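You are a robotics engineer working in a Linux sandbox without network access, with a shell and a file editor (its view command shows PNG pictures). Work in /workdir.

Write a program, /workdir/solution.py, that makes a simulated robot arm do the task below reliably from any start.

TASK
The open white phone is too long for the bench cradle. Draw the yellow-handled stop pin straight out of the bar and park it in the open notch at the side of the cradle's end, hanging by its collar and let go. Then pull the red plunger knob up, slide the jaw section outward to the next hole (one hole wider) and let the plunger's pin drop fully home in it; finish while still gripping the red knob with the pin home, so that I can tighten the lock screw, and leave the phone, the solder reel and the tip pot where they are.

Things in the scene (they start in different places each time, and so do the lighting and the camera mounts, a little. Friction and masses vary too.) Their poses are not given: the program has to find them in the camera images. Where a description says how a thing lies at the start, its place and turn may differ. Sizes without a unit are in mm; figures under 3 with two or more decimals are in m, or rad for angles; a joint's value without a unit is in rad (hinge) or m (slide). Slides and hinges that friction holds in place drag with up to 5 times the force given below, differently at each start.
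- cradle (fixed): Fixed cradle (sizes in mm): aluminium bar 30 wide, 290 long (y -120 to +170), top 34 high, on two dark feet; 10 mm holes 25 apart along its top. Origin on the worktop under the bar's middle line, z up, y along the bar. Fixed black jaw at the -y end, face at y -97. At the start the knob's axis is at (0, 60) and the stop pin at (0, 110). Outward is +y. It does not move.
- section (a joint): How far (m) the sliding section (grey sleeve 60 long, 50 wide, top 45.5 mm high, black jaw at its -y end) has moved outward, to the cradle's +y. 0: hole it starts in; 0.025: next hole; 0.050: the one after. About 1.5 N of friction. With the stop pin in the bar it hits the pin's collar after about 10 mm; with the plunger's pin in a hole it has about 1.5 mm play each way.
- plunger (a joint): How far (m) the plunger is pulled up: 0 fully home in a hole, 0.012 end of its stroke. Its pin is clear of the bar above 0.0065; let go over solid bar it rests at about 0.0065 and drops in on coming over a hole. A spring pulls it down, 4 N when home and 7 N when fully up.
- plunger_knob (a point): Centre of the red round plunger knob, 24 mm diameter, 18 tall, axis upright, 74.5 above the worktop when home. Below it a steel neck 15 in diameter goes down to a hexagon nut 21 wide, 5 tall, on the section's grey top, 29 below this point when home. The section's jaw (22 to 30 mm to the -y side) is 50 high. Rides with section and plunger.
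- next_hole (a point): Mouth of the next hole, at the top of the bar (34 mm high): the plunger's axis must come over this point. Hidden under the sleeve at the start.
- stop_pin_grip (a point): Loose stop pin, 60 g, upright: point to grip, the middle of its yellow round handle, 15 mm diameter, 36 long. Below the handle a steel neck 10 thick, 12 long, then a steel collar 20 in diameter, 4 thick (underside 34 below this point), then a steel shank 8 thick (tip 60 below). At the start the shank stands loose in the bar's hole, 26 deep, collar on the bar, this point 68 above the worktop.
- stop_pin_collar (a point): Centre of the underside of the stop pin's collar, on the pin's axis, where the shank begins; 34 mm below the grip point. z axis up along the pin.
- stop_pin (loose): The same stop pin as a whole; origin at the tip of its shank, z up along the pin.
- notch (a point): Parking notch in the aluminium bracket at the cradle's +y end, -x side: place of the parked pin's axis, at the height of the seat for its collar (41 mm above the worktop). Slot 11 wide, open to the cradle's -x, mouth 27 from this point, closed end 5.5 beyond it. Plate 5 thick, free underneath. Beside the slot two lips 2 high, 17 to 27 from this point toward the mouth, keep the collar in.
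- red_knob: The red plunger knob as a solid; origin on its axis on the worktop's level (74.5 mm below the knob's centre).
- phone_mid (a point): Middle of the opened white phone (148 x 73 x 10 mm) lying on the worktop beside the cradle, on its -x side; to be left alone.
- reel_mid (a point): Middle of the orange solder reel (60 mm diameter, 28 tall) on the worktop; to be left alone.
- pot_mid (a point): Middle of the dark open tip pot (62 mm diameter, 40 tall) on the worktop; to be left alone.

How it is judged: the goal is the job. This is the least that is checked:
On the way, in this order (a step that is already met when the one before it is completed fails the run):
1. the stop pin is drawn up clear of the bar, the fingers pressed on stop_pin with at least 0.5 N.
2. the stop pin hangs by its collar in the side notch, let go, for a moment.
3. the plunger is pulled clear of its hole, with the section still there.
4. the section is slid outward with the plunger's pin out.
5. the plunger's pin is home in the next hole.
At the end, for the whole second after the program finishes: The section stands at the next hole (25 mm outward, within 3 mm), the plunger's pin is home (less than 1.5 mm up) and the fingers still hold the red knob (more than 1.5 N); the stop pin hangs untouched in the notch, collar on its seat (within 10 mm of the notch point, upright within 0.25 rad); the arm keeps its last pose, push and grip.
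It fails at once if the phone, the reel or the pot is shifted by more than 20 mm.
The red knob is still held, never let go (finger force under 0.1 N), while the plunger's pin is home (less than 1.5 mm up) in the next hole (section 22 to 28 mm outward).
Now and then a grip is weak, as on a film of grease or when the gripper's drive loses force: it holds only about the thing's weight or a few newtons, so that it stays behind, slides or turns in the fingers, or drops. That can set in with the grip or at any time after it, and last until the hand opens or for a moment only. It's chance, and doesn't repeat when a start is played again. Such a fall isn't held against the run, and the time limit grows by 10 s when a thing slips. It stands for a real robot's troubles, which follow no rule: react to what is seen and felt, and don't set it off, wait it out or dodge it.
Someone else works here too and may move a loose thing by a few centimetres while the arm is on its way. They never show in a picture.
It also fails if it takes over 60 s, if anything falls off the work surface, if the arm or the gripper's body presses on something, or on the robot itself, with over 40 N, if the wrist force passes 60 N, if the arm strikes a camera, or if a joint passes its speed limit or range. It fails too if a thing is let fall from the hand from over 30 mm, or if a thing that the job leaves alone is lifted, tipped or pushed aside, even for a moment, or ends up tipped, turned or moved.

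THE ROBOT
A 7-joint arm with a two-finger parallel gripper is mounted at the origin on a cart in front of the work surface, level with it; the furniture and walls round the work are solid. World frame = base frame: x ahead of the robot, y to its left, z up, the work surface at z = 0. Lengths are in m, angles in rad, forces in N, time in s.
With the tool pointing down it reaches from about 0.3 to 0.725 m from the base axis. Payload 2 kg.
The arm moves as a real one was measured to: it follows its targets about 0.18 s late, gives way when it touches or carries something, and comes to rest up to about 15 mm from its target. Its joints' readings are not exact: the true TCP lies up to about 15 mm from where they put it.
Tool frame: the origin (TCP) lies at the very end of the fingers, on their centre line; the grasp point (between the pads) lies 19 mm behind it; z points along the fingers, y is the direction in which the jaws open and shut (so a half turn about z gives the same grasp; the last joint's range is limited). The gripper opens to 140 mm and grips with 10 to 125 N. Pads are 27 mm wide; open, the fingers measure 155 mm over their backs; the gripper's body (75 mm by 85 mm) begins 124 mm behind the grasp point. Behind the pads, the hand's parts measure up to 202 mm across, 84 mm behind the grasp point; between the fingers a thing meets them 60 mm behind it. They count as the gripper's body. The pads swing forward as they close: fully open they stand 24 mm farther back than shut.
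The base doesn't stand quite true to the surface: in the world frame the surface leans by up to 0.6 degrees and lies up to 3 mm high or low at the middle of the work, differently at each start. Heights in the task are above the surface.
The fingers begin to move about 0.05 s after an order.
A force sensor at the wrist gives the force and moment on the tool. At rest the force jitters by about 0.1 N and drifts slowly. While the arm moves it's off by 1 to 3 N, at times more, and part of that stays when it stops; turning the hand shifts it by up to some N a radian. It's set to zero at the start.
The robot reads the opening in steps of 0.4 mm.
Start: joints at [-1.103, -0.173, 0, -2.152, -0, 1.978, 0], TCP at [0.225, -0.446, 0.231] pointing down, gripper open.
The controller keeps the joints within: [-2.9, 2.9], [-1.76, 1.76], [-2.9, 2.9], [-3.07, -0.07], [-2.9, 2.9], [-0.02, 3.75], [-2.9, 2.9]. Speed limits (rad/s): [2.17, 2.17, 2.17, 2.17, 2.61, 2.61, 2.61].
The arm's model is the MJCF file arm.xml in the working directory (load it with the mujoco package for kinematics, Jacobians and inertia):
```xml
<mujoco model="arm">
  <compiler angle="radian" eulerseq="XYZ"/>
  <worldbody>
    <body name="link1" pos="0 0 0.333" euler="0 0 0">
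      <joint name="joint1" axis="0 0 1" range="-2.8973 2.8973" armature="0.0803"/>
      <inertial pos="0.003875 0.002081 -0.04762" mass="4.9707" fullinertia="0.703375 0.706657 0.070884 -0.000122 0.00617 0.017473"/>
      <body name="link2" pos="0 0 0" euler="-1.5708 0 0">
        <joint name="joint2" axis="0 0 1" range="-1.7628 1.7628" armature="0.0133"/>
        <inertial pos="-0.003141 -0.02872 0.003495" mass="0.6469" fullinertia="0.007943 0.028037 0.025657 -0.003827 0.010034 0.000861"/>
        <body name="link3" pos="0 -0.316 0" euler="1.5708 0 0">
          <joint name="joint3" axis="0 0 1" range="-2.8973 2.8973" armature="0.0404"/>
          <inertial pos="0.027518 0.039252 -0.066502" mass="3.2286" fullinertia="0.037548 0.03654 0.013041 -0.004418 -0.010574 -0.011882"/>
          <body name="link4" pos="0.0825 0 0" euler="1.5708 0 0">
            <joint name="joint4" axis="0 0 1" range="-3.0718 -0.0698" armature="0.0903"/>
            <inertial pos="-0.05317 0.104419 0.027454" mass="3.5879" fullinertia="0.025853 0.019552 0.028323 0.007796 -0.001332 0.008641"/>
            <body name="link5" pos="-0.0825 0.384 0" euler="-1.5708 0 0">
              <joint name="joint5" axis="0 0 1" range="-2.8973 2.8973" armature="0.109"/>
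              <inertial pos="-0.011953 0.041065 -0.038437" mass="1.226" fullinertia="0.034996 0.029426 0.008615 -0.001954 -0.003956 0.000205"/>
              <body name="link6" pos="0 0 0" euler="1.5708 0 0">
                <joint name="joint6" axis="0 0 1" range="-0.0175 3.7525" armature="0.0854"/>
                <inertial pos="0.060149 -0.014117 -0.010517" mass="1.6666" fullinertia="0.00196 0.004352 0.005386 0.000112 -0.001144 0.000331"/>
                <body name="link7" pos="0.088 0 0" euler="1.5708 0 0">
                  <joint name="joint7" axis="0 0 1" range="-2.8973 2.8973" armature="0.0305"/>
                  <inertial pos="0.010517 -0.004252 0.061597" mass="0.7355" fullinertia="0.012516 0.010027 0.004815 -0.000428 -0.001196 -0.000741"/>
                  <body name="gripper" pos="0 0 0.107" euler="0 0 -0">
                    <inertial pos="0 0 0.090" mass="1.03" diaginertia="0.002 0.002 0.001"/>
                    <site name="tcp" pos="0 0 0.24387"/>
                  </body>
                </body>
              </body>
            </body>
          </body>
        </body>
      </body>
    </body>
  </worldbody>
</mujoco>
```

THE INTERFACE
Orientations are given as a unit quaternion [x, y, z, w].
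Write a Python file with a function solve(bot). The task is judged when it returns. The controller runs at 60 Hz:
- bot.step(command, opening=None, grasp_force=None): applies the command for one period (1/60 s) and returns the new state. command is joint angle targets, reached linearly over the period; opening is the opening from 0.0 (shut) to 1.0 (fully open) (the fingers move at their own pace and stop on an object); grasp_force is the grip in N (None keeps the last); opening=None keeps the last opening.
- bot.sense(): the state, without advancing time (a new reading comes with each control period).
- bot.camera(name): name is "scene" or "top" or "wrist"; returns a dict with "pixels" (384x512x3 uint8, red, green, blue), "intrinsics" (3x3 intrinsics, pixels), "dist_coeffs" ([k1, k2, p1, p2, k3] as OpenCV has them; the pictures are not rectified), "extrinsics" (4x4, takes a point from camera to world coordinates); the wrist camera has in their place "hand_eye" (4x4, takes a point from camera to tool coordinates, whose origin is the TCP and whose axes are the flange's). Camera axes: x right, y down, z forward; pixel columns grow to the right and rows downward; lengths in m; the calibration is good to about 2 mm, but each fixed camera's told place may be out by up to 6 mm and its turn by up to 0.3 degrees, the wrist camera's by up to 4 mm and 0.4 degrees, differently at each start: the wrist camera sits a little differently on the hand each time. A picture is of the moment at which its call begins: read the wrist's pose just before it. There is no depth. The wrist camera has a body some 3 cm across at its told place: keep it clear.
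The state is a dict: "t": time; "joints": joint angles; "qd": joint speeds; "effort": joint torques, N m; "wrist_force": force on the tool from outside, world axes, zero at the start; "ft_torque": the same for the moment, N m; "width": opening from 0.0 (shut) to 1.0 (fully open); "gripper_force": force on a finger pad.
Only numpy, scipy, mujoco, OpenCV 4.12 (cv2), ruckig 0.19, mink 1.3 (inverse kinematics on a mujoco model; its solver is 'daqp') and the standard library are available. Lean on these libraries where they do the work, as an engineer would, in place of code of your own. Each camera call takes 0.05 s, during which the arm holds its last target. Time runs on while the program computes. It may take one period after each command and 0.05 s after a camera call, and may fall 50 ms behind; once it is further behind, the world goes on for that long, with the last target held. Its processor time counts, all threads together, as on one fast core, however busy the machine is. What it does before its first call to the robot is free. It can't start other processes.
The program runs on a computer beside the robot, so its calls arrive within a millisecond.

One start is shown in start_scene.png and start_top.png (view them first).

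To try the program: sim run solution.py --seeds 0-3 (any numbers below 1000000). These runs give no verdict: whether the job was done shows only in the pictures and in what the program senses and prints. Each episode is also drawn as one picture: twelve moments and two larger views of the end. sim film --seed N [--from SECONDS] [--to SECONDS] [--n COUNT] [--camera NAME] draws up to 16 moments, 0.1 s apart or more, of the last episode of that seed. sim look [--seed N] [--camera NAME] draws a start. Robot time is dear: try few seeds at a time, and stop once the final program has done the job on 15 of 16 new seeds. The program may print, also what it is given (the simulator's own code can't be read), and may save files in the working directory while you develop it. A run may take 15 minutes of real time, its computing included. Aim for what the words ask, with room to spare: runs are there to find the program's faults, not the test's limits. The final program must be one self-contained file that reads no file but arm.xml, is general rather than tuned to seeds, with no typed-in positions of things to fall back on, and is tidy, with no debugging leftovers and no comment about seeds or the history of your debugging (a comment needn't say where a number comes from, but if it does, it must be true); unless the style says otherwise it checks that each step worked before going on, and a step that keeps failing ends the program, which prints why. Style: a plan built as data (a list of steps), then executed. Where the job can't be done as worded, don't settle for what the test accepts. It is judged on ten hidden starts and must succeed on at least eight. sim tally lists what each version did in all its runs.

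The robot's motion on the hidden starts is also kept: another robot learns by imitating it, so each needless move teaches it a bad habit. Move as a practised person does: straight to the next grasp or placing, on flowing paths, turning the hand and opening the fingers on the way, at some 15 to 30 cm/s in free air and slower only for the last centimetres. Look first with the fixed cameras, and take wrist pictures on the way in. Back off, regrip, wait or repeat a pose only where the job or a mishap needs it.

View /workdir/start_scene.png

View /workdir/start_top.png

```bash
cd /workdir; ls -la; sim --help; sim run --help; sim look --help; sim film --help; nproc; python3 -V
```

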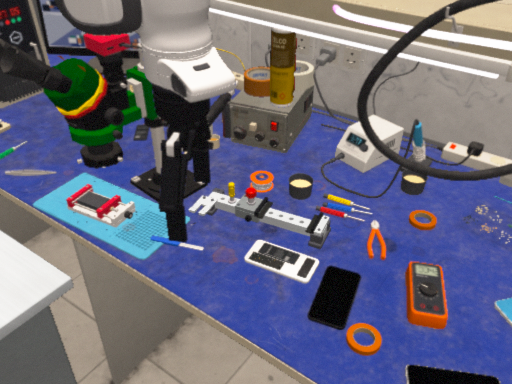

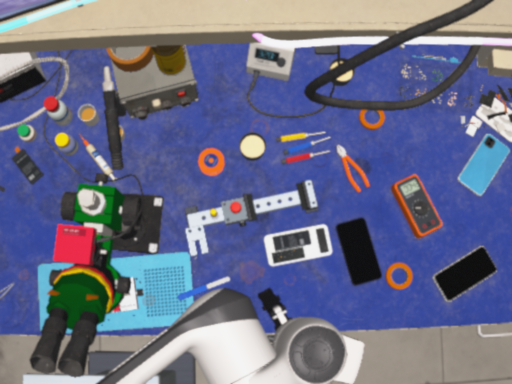

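```text
total 612
drwxr-xr-x  3 agent agent   4096 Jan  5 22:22 .
drwxr-xr-x 23 root  root    4096 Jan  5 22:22 ..
-rw-r--r--  1 agent agent   2538 Jan  1  1970 arm.xml
drwxr-xr-x  2 agent agent   4096 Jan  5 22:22 pics
-rw-r--r--  1 agent agent 341417 Jan  1  1970 start_scene.png
-rw-r--r--  1 agent agent 263742 Jan  1  1970 start_top.png
usage: sim [-h] {run,look,film,tally} ...

positional arguments:
  {run,look,film,tally}

options:
  -h, --help            show this help message and exit
usage: sim run [-h] [--seeds SEEDS] [--film] program

positional arguments:
  program

options:
  -h, --help     show this help message and exit
  --seeds SEEDS
  --film
usage: sim look [-h] [--seed SEED] [--camera CAMERA]

options:
  -h, --help       show this help message and exit
  --seed SEED
  --camera CAMERA
usage: sim film [-h] [--seed SEED] [--from START] [--to STOP] [--n N]
                [--camera CAMERA]

options:
  -h, --help       show this help message and exit
  --seed SEED
  --from START
  --to STOP
  --n N
  --camera CAMERA
4
Python 3.13.15
```

```bash
cd /workdir; mkdir -p dev; cat > dev/grab.py <<'E'
import pickle, numpy as np, time, os
def solve(bot):
    d={n:bot.camera(n) for n in ("scene","top","wrist")}
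    d['s']=bot.sense()
    k=0
    while os.path.exists(f'dev/start{k}.pkl'): k+=1
    pickle.dump(d,open(f'dev/start{k}.pkl','wb'))
    np.set_printoptions(precision=4,suppress=True)
    print(k, os.getcwd())
    for n in ("scene","top","wrist"):
        print(n,{k:np.array(v) for k,v in d[n].items() if k!='pixels'})
    print(d['s'])
E
time sim run dev/grab.py --seeds 0-5; ls pics dev
```

```text
seed 0: ran (1.45 s)
  peaks (forces smoothed over 0.04 s; joint_speed as a share of its limit): {'wrist_N': 0.09, 'joint_speed': 0.0}
  printed:
    2 /workdir
    scene {'intrinsics': array([[496.3668,   0.    , 256.3611],
           [  0.    , 496.3668, 191.4728],
           [  0.    ,   0.    ,   1.    ]]), 'dist_coeffs': array([0.0761, 0.    , 0.    , 0.    , 0.    ]), 'extrinsics': array([[ 0.6082, -0.4891,  0.6252, -0.1838],
           [-0.7932, -0.343 ,  0.5032, -0.9255],
           [-0.0317, -0.8019, -0.5966,  0.7285],
           [ 0.    ,  0.    ,  0.    ,  1.    ]])}
    top {'intrinsics': array([[615.0919,   0.    , 249.2167],
           [  0.    , 615.0919, 200.0448],
           [  0.    ,   0.    ,   1.    ]]), 'dist_coeffs': array([-0.2037,  0.    ,  0.    ,  0.    ,  0.    ]), 'extrinsics': array([[ 0.0026, -0.9857,  0.1684,  0.3066],
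           [-1.    , -0.002 ,  0.0037, -0.3484],
           [-0.0033, -0.1684, -0.9857,  1.3723],
           [ 0.    ,  0.    ,  0.    ,  1.    ]])}
    wrist {'intrinsics': array([[348.284 ,   0.    , 253.1114],
           [  0.    , 348.284 , 191.4549],
           [  0.    ,   0.    ,   1.    ]]), 'dist_coeffs': array([0.0263, 0.    , 0.    , 0.    , 0.    ]), 'hand_eye': array([[-0.0009,  0.9736,  0.2283, -0.0761],
           [-1.    , -0.0008, -0.0004, -0.0033],
           [-0.0002, -0.2283,  0.9736, -0.2235],
           [ 0.    ,  0.    ,  0.    ,  1.    ]])}
    {'t': 0.15, 'joints': array([-1.103 , -0.1744,  0.    , -2.1508, -0.    ,  1.9781,  0.    ]), 'qd': array([-0.001 ,  0.0002,  0.0001, -0.0002,  0.0007, -0.0002,  0.0006]), 'effort': array([ -0.0933, -25.0558,  -0.2616,  23.6383,   0.6787,   2.5849,
             0.1846]), 'wrist_force': array([ 0.0251,  0.0561, -0.0154]), 'ft_torque': array([-0.0041, -0.0198,  0.0077]), 'gripper_force': 0.0, 'width': 1.0004857142857142}
seed 1: ran (1.45 s)
  peaks (forces smoothed over 0.04 s; joint_speed as a share of its limit): {'wrist_N': 0.07, 'joint_speed': 0.0}
  printed:
    3 /workdir
    scene {'intrinsics': array([[496.3668,   0.    , 256.3611],
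           [  0.    , 496.3668, 191.4728],
           [  0.    ,   0.    ,   1.    ]]), 'dist_coeffs': array([0.0761, 0.    , 0.    , 0.    , 0.    ]), 'extrinsics': array([[ 0.617 , -0.4757,  0.6269, -0.1616],
           [-0.7869, -0.3645,  0.4979, -0.9027],
           [-0.0083, -0.8005, -0.5993,  0.7373],
           [ 0.    ,  0.    ,  0.    ,  1.    ]])}
    top {'intrinsics': array([[615.0919,   0.    , 249.2167],
           [  0.    , 615.0919, 200.0448],
           [  0.    ,   0.    ,   1.    ]]), 'dist_coeffs': array([-0.2037,  0.    ,  0.    ,  0.    ,  0.    ]), 'extrinsics': array([[-0.0191, -0.9905,  0.1361,  0.3175],
           [-0.9998,  0.0183, -0.0072, -0.3507],
           [ 0.0046, -0.1362, -0.9907,  1.3666],
           [ 0.    ,  0.    ,  0.    ,  1.    ]])}
    wrist {'intrinsics': array([[348.284 ,   0.    , 253.1114],
           [  0.    , 348.284 , 191.4549],
           [  0.    ,   0.    ,   1.    ]]), 'dist_coeffs': array([0.0263, 0.    , 0.    , 0.    , 0.    ]), 'hand_eye': array([[-0.0009,  0.9736,  0.2283, -0.0761],
           [-1.    , -0.0008, -0.0004, -0.0033],
           [-0.0002, -0.2283,  0.9736, -0.2235],
           [ 0.    ,  0.    ,  0.    ,  1.    ]])}
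    {'t': 0.15, 'joints': array([-1.103 , -0.1744, -0.    , -2.1508, -0.    ,  1.9781,  0.    ]), 'qd': array([-0.0005, -0.0001, -0.0001,  0.0008, -0.0007,  0.0007,  0.0001]), 'effort': array([  0.2258, -25.039 ,   0.032 ,  23.7473,   0.6654,   2.4943,
             0.1276]), 'wrist_force': array([0.0077, 0.0419, 0.0654]), 'ft_torque': array([-0.0038,  0.0068, -0.0085]), 'gripper_force': 0.0, 'width': 1.0004857142857142}
seed 2: ran (1.45 s)
  peaks (forces smoothed over 0.04 s; joint_speed as a share of its limit): {'wrist_N': 0.08, 'joint_speed': 0.0}
  printed:
    0 /workdir
    scene {'intrinsics': array([[496.3668,   0.    , 256.3611],
           [  0.    , 496.3668, 191.4728],
           [  0.    ,   0.    ,   1.    ]]), 'dist_coeffs': array([0.0761, 0.    , 0.    , 0.    , 0.    ]), 'extrinsics': array([[ 0.6199, -0.4698,  0.6285, -0.1898],
           [-0.7847, -0.3687,  0.4984, -0.9269],
           [-0.0024, -0.8021, -0.5972,  0.7317],
           [ 0.    ,  0.    ,  0.    ,  1.    ]])}
    top {'intrinsics': array([[615.0919,   0.    , 249.2167],
           [  0.    , 615.0919, 200.0448],
           [  0.    ,   0.    ,   1.    ]]), 'dist_coeffs': array([-0.2037,  0.    ,  0.    ,  0.    ,  0.    ]), 'extrinsics': array([[-0.0291, -0.9857,  0.1659,  0.29  ],
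           [-0.9995,  0.0311,  0.0096, -0.3686],
           [-0.0146, -0.1656, -0.9861,  1.3929],
           [ 0.    ,  0.    ,  0.    ,  1.    ]])}
    wrist {'intrinsics': array([[348.284 ,   0.    , 253.1114],
           [  0.    , 348.284 , 191.4549],
           [  0.    ,   0.    ,   1.    ]]), 'dist_coeffs': array([0.0263, 0.    , 0.    , 0.    , 0.    ]), 'hand_eye': array([[-0.0009,  0.9736,  0.2283, -0.0761],
           [-1.    , -0.0008, -0.0004, -0.0033],
           [-0.0002, -0.2283,  0.9736, -0.2235],
           [ 0.    ,  0.    ,  0.    ,  1.    ]])}
    {'t': 0.15, 'joints': array([-1.103 , -0.1744,  0.    , -2.1508,  0.    ,  1.9781, -0.    ]), 'qd': array([-0.0002, -0.0001,  0.0004, -0.0006, -0.0003, -0.0005,  0.0003]), 'effort': array([ -0.106 , -25.0354,  -0.3864,  23.6928,   0.6707,   2.502 ,
             0.205 ]), 'wrist_force': array([-0.0653,  0.066 ,  0.0184]), 'ft_torque': array([0.0105, 0.0073, 0.0058]), 'gripper_force': 0.0, 'width': 1.0004857142857142}
seed 3: ran (1.45 s)
  peaks (forces smoothed over 0.04 s; joint_speed as a share of its limit): {'wrist_N': 0.11, 'joint_speed': 0.0}
  printed:
    1 /workdir
    scene {'intrinsics': array([[496.3668,   0.    , 256.3611],
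           [  0.    , 496.3668, 191.4728],
           [  0.    ,   0.    ,   1.    ]]), 'dist_coeffs': array([0.0761, 0.    , 0.    , 0.    , 0.    ]), 'extrinsics': array([[ 0.6456, -0.4354,  0.6274, -0.1863],
           [-0.7632, -0.3963,  0.5104, -0.9122],
           [ 0.0264, -0.8083, -0.5882,  0.7308],
           [ 0.    ,  0.    ,  0.    ,  1.    ]])}
    top {'intrinsics': array([[615.0919,   0.    , 249.2167],
           [  0.    , 615.0919, 200.0448],
           [  0.    ,   0.    ,   1.    ]]), 'dist_coeffs': array([-0.2037,  0.    ,  0.    ,  0.    ,  0.    ]), 'extrinsics': array([[-0.0123, -0.9868,  0.1613,  0.2939],
           [-0.9999,  0.0134,  0.0055, -0.3634],
           [-0.0076, -0.1612, -0.9869,  1.3843],
           [ 0.    ,  0.    ,  0.    ,  1.    ]])}
    wrist {'intrinsics': array([[348.284 ,   0.    , 253.1114],
           [  0.    , 348.284 , 191.4549],
           [  0.    ,   0.    ,   1.    ]]), 'dist_coeffs': array([0.0263, 0.    , 0.    , 0.    , 0.    ]), 'hand_eye': array([[-0.0009,  0.9736,  0.2283, -0.0761],
           [-1.    , -0.0008, -0.0004, -0.0033],
           [-0.0002, -0.2283,  0.9736, -0.2235],
           [ 0.    ,  0.    ,  0.    ,  1.    ]])}
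    {'t': 0.15, 'joints': array([-1.103 , -0.1744,  0.    , -2.1508, -0.    ,  1.9781, -0.    ]), 'qd': array([-0.0002,  0.0002,  0.0011,  0.0007,  0.0001, -0.0006,  0.    ]), 'effort': array([ -0.2513, -25.3116,  -0.5694,  23.6172,   0.7059,   2.5409,
             0.1929]), 'wrist_force': array([ 0.0143, -0.0131, -0.0796]), 'ft_torque': array([-0.0098,  0.0041,  0.0016]), 'gripper_force': 0.0, 'width': 1.0004857142857142}
seed 4: ran (1.45 s)
  peaks (forces smoothed over 0.04 s; joint_speed as a share of its limit): {'wrist_N': 0.09, 'joint_speed': 0.0}
  printed:
    5 /workdir
    scene {'intrinsics': array([[496.3668,   0.    , 256.3611],
           [  0.    , 496.3668, 191.4728],
           [  0.    ,   0.    ,   1.    ]]), 'dist_coeffs': array([0.0761, 0.    , 0.    , 0.    , 0.    ]), 'extrinsics': array([[ 0.6126, -0.4915,  0.619 , -0.1686],
           [-0.7904, -0.3827,  0.4783, -0.8973],
           [ 0.0018, -0.7823, -0.6229,  0.7609],
           [ 0.    ,  0.    ,  0.    ,  1.    ]])}
    top {'intrinsics': array([[615.0919,   0.    , 249.2167],
           [  0.    , 615.0919, 200.0448],
           [  0.    ,   0.    ,   1.    ]]), 'dist_coeffs': array([-0.2037,  0.    ,  0.    ,  0.    ,  0.    ]), 'extrinsics': array([[-0.032 , -0.9857,  0.1657,  0.3161],
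           [-0.9995,  0.0309, -0.0097, -0.3498],
           [ 0.0044, -0.166 , -0.9861,  1.3658],
           [ 0.    ,  0.    ,  0.    ,  1.    ]])}
    wrist {'intrinsics': array([[348.284 ,   0.    , 253.1114],
           [  0.    , 348.284 , 191.4549],
           [  0.    ,   0.    ,   1.    ]]), 'dist_coeffs': array([0.0263, 0.    , 0.    , 0.    , 0.    ]), 'hand_eye': array([[-0.0009,  0.9736,  0.2283, -0.0761],
           [-1.    , -0.0008, -0.0004, -0.0033],
           [-0.0002, -0.2283,  0.9736, -0.2235],
           [ 0.    ,  0.    ,  0.    ,  1.    ]])}
    {'t': 0.15, 'joints': array([-1.103 , -0.1744,  0.    , -2.1508, -0.    ,  1.9781, -0.    ]), 'qd': array([-0.0005,  0.    ,  0.0003, -0.0001, -0.0005, -0.0005, -0.0007]), 'effort': array([  0.2175, -25.1262,  -0.0689,  23.743 ,   0.6409,   2.5285,
             0.0919]), 'wrist_force': array([ 0.092 , -0.0652,  0.0611]), 'ft_torque': array([-0.0023,  0.0086, -0.0062]), 'gripper_force': 0.0, 'width': 1.0004857142857142}
seed 5: ran (1.45 s)
  peaks (forces smoothed over 0.04 s; joint_speed as a share of its limit): {'wrist_N': 0.08, 'joint_speed': 0.0}
  printed:
    4 /workdir
    scene {'intrinsics': array([[496.3668,   0.    , 256.3611],
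           [  0.    , 496.3668, 191.4728],
           [  0.    ,   0.    ,   1.    ]]), 'dist_coeffs': array([0.0761, 0.    , 0.    , 0.    , 0.    ]), 'extrinsics': array([[ 0.6026, -0.4684,  0.6461, -0.1787],
           [-0.7978, -0.3353,  0.501 , -0.8997],
           [-0.018 , -0.8174, -0.5758,  0.726 ],
           [ 0.    ,  0.    ,  0.    ,  1.    ]])}
    top {'intrinsics': array([[615.0919,   0.    , 249.2167],
           [  0.    , 615.0919, 200.0448],
           [  0.    ,   0.    ,   1.    ]]), 'dist_coeffs': array([-0.2037,  0.    ,  0.    ,  0.    ,  0.    ]), 'extrinsics': array([[-0.0201, -0.984 ,  0.1772,  0.2817],
           [-0.9998,  0.0211,  0.0041, -0.3646],
           [-0.0078, -0.177 , -0.9842,  1.3922],
           [ 0.    ,  0.    ,  0.    ,  1.    ]])}
    wrist {'intrinsics': array([[348.284 ,   0.    , 253.1114],
           [  0.    , 348.284 , 191.4549],
           [  0.    ,   0.    ,   1.    ]]), 'dist_coeffs': array([0.0263, 0.    , 0.    , 0.    , 0.    ]), 'hand_eye': array([[-0.0009,  0.9736,  0.2283, -0.0761],
           [-1.    , -0.0008, -0.0004, -0.0033],
           [-0.0002, -0.2283,  0.9736, -0.2235],
           [ 0.    ,  0.    ,  0.    ,  1.    ]])}
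    {'t': 0.15, 'joints': array([-1.103 , -0.1744,  0.    , -2.1508, -0.    ,  1.9781,  0.    ]), 'qd': array([-0.0003,  0.0002,  0.0005, -0.0009,  0.0002, -0.0001, -0.0005]), 'effort': array([ -0.0946, -24.9385,  -0.318 ,  23.6907,   0.6498,   2.4843,
             0.1424]), 'wrist_force': array([-0.0271, -0.0862,  0.004 ]), 'ft_torque': array([-0.0021,  0.003 ,  0.0041]), 'gripper_force': 0.0, 'width': 1.0004857142857142}
6 run
dev:
grab.py
start0.pkl
start1.pkl
start2.pkl
start3.pkl
start4.pkl
start5.pkl

pics:

real	0m8.919s
user	0m0.020s
sys	0m0.008s
```

```bash
cd /workdir; cat > dev/v.py <<'E'
import pickle,numpy as np,cv2
D=[pickle.load(open(f'dev/start{k}.pkl','rb')) for k in range(6)]
def grid(ims,n): return np.vstack([np.hstack(ims[i:i+n]) for i in range(0,len(ims),n)])[...,::-1]
cv2.imwrite('dev/top.png',grid([cv2.resize(d['top']['pixels'][110:310,120:380],None,fx=2.5,fy=2.5,interpolation=cv2.INTER_CUBIC) for d in D],3))
cv2.imwrite('dev/scene.png',grid([cv2.resize(d['scene']['pixels'][110:310,120:380],None,fx=2.5,fy=2.5,interpolation=cv2.INTER_CUBIC) for d in D],3))
cv2.imwrite('dev/wrist.png',grid([d['wrist']['pixels'] for d in D],3))
E
python3 dev/v.py
```

View /workdir/dev/top.png

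View /workdir/dev/scene.png

View /workdir/dev/wrist.png

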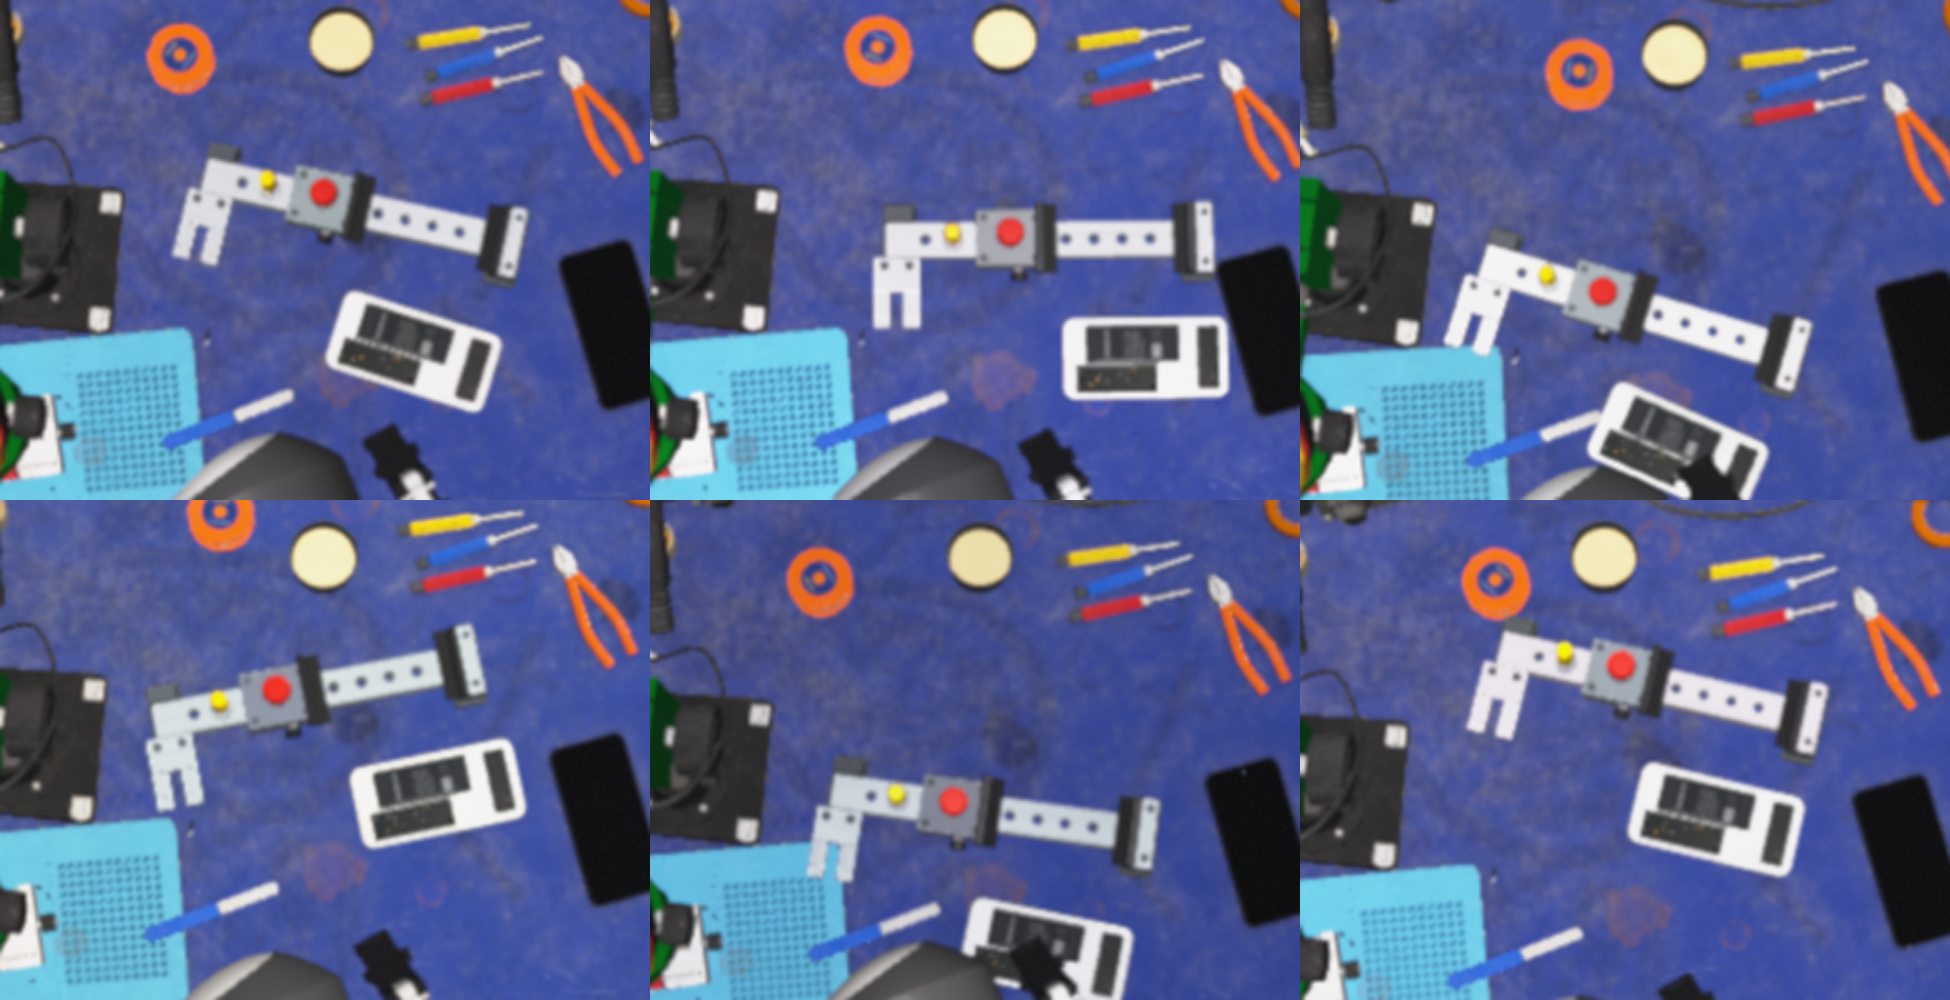

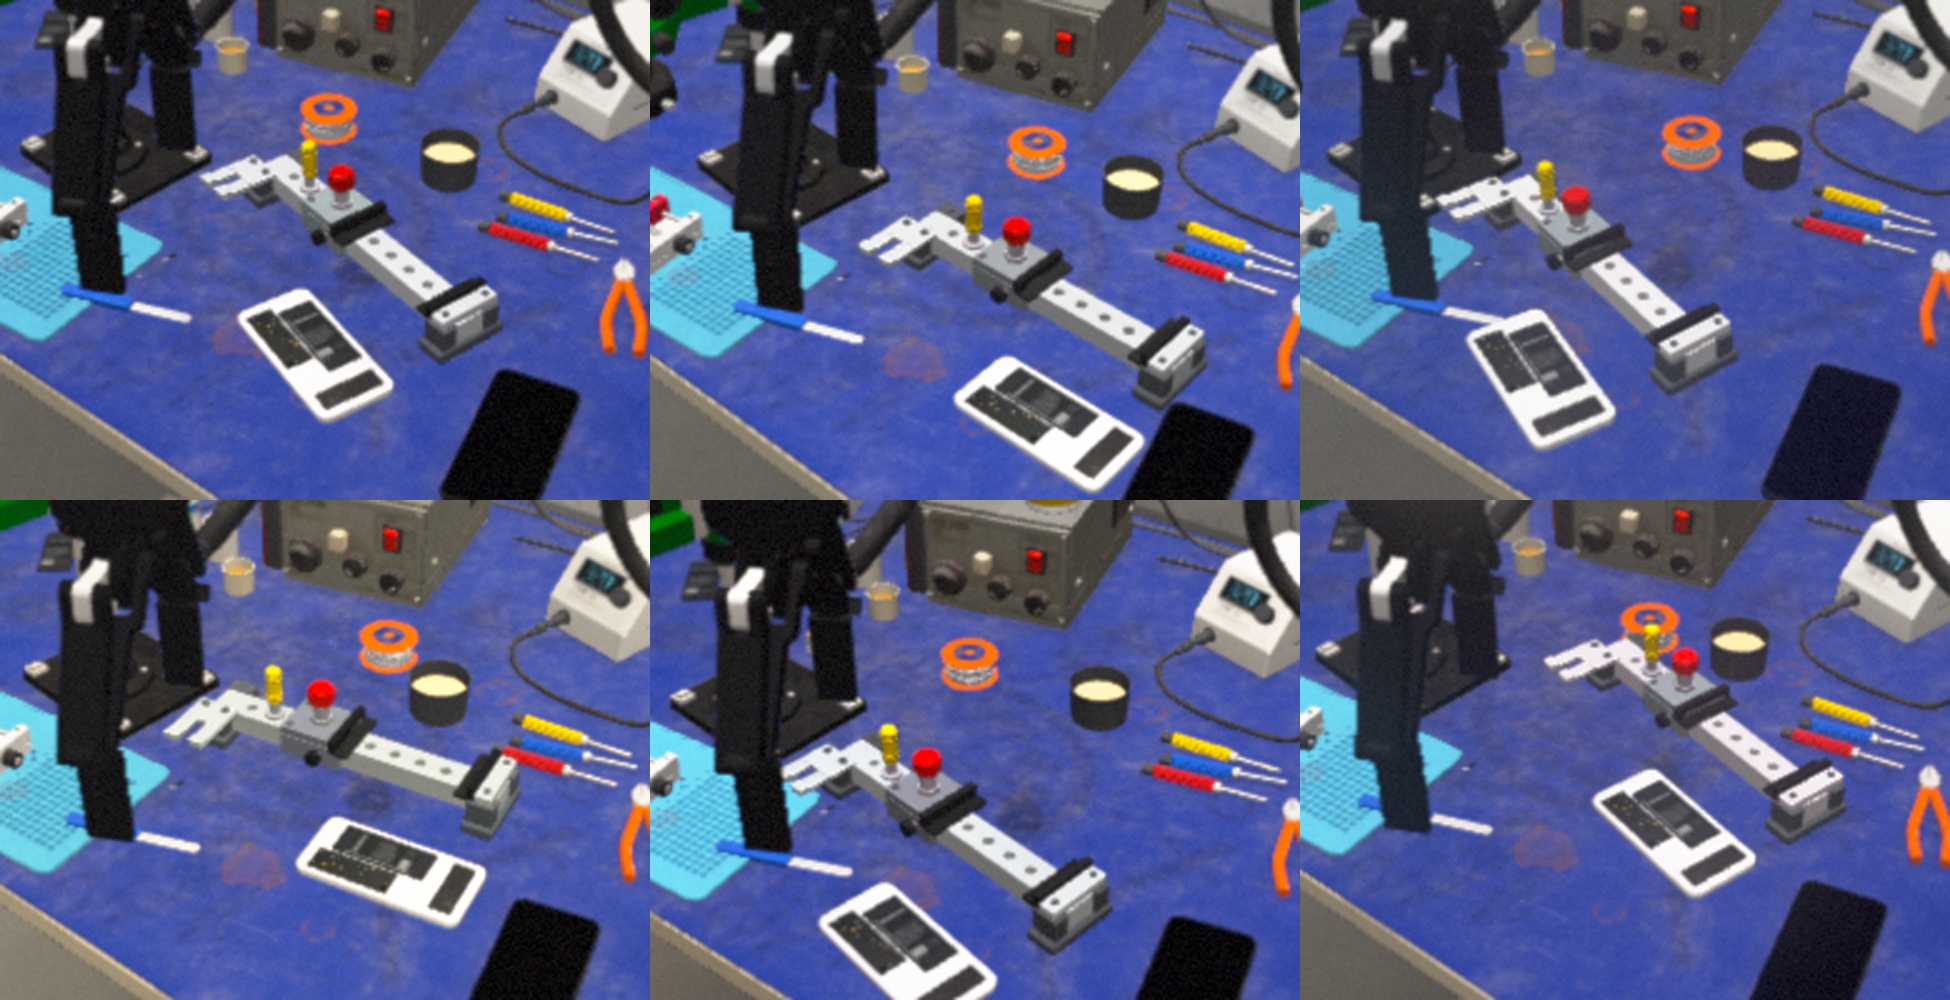

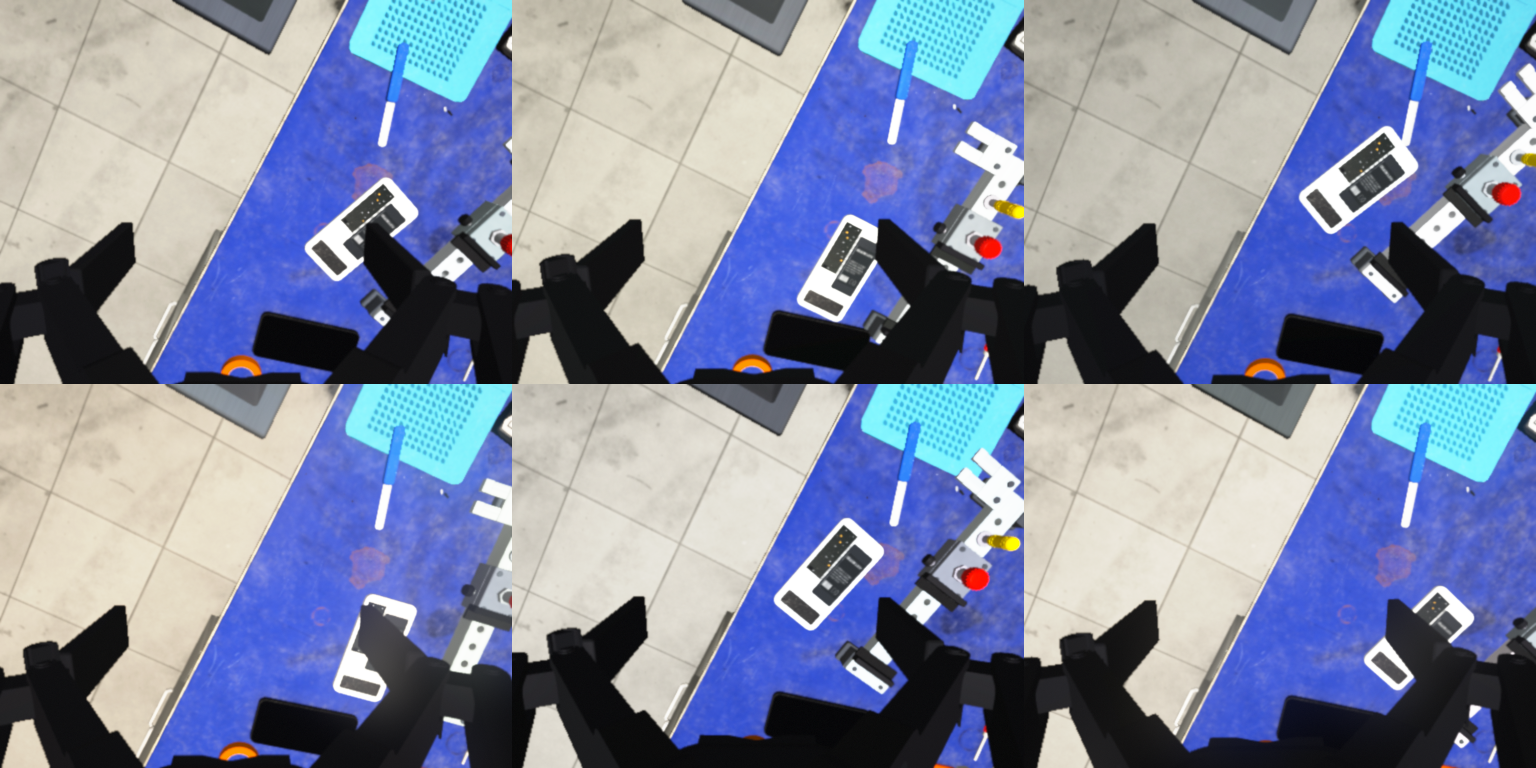

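```bash
cd /workdir; cat > dev/geo.py <<'E'
import pickle,numpy as np,cv2
np.set_printoptions(precision=4,suppress=True)
D=[pickle.load(open(f'dev/start{k}.pkl','rb')) for k in range(6)]
def ray(c,uv):
    n=cv2.undistortPoints(np.float64([[uv]]),np.array(c['intrinsics']),np.array(c['dist_coeffs']))[0,0]
    T=np.array(c['extrinsics']); return T[:3,3],T[:3,:3]@np.r_[n,1]
def hit(c,uv,z):
    o,d=ray(c,uv); return o+d*(z-o[2])/d[2]
for d in D:
    c=d['top'];h=cv2.cvtColor(c['pixels'],cv2.COLOR_RGB2HSV).astype(int)
    for nm,m,z in(('red',((h[...,0]<5)|(h[...,0]>172))&(h[...,1]>130)&(h[...,2]>110),.08),('yel',(abs(h[...,0]-27)<6)&(h[...,1]>130)&(h[...,2]>130),.078)):
        n,l,s,ce=cv2.connectedComponentsWithStats(m.astype('u1'))
        print(nm,[(int(s[i,4]),hit(c,ce[i],z)[:2].round(3).tolist()) for i in range(1,n) if 15<s[i,4]<300])
d=D[2]
cv2.imwrite('dev/a.png',np.hstack([cv2.resize(d['top']['pixels'][134:384,0:250],None,fx=4,fy=4,interpolation=cv2.INTER_CUBIC),cv2.resize(d['scene']['pixels'][:250,0:250],None,fx=4,fy=4,interpolation=cv2.INTER_CUBIC)])[...,::-1])
E
python3 dev/geo.py
```

View /workdir/dev/a.png

```text
red [(22, [0.788, -0.222]), (154, [0.777, 0.086]), (104, [0.628, -0.481]), (80, [0.541, -0.356])]
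yel [(109, [0.677, -0.472]), (146, [0.688, 0.054]), (36, [0.553, -0.308]), (251, [0.365, -0.018])]
red [(23, [0.78, -0.227]), (158, [0.767, 0.078]), (102, [0.623, -0.486]), (86, [0.501, -0.387])]
yel [(150, [0.679, 0.046]), (110, [0.673, -0.477]), (32, [0.502, -0.337]), (270, [0.351, -0.03])]
red [(26, [0.786, -0.224]), (159, [0.776, 0.082]), (105, [0.627, -0.481]), (86, [0.471, -0.325])]
yel [(160, [0.687, 0.052]), (114, [0.677, -0.472]), (31, [0.485, -0.278]), (265, [0.361, -0.024])]
red [(25, [0.776, -0.216]), (169, [0.764, 0.087]), (111, [0.62, -0.474]), (96, [0.527, -0.32])]
yel [(160, [0.676, 0.057]), (118, [0.669, -0.465]), (36, [0.517, -0.271]), (290, [0.349, -0.018])]
red [(21, [0.781, -0.225]), (149, [0.771, 0.08]), (102, [0.621, -0.482]), (93, [0.453, -0.34])]
yel [(146, [0.682, 0.05]), (116, [0.67, -0.472]), (32, [0.46, -0.291]), (277, [0.359, -0.027])]
red [(27, [0.776, -0.221]), (161, [0.765, 0.083]), (110, [0.619, -0.477]), (94, [0.585, -0.362])]
yel [(118, [0.668, -0.469]), (157, [0.678, 0.053]), (40, [0.598, -0.314])]
```

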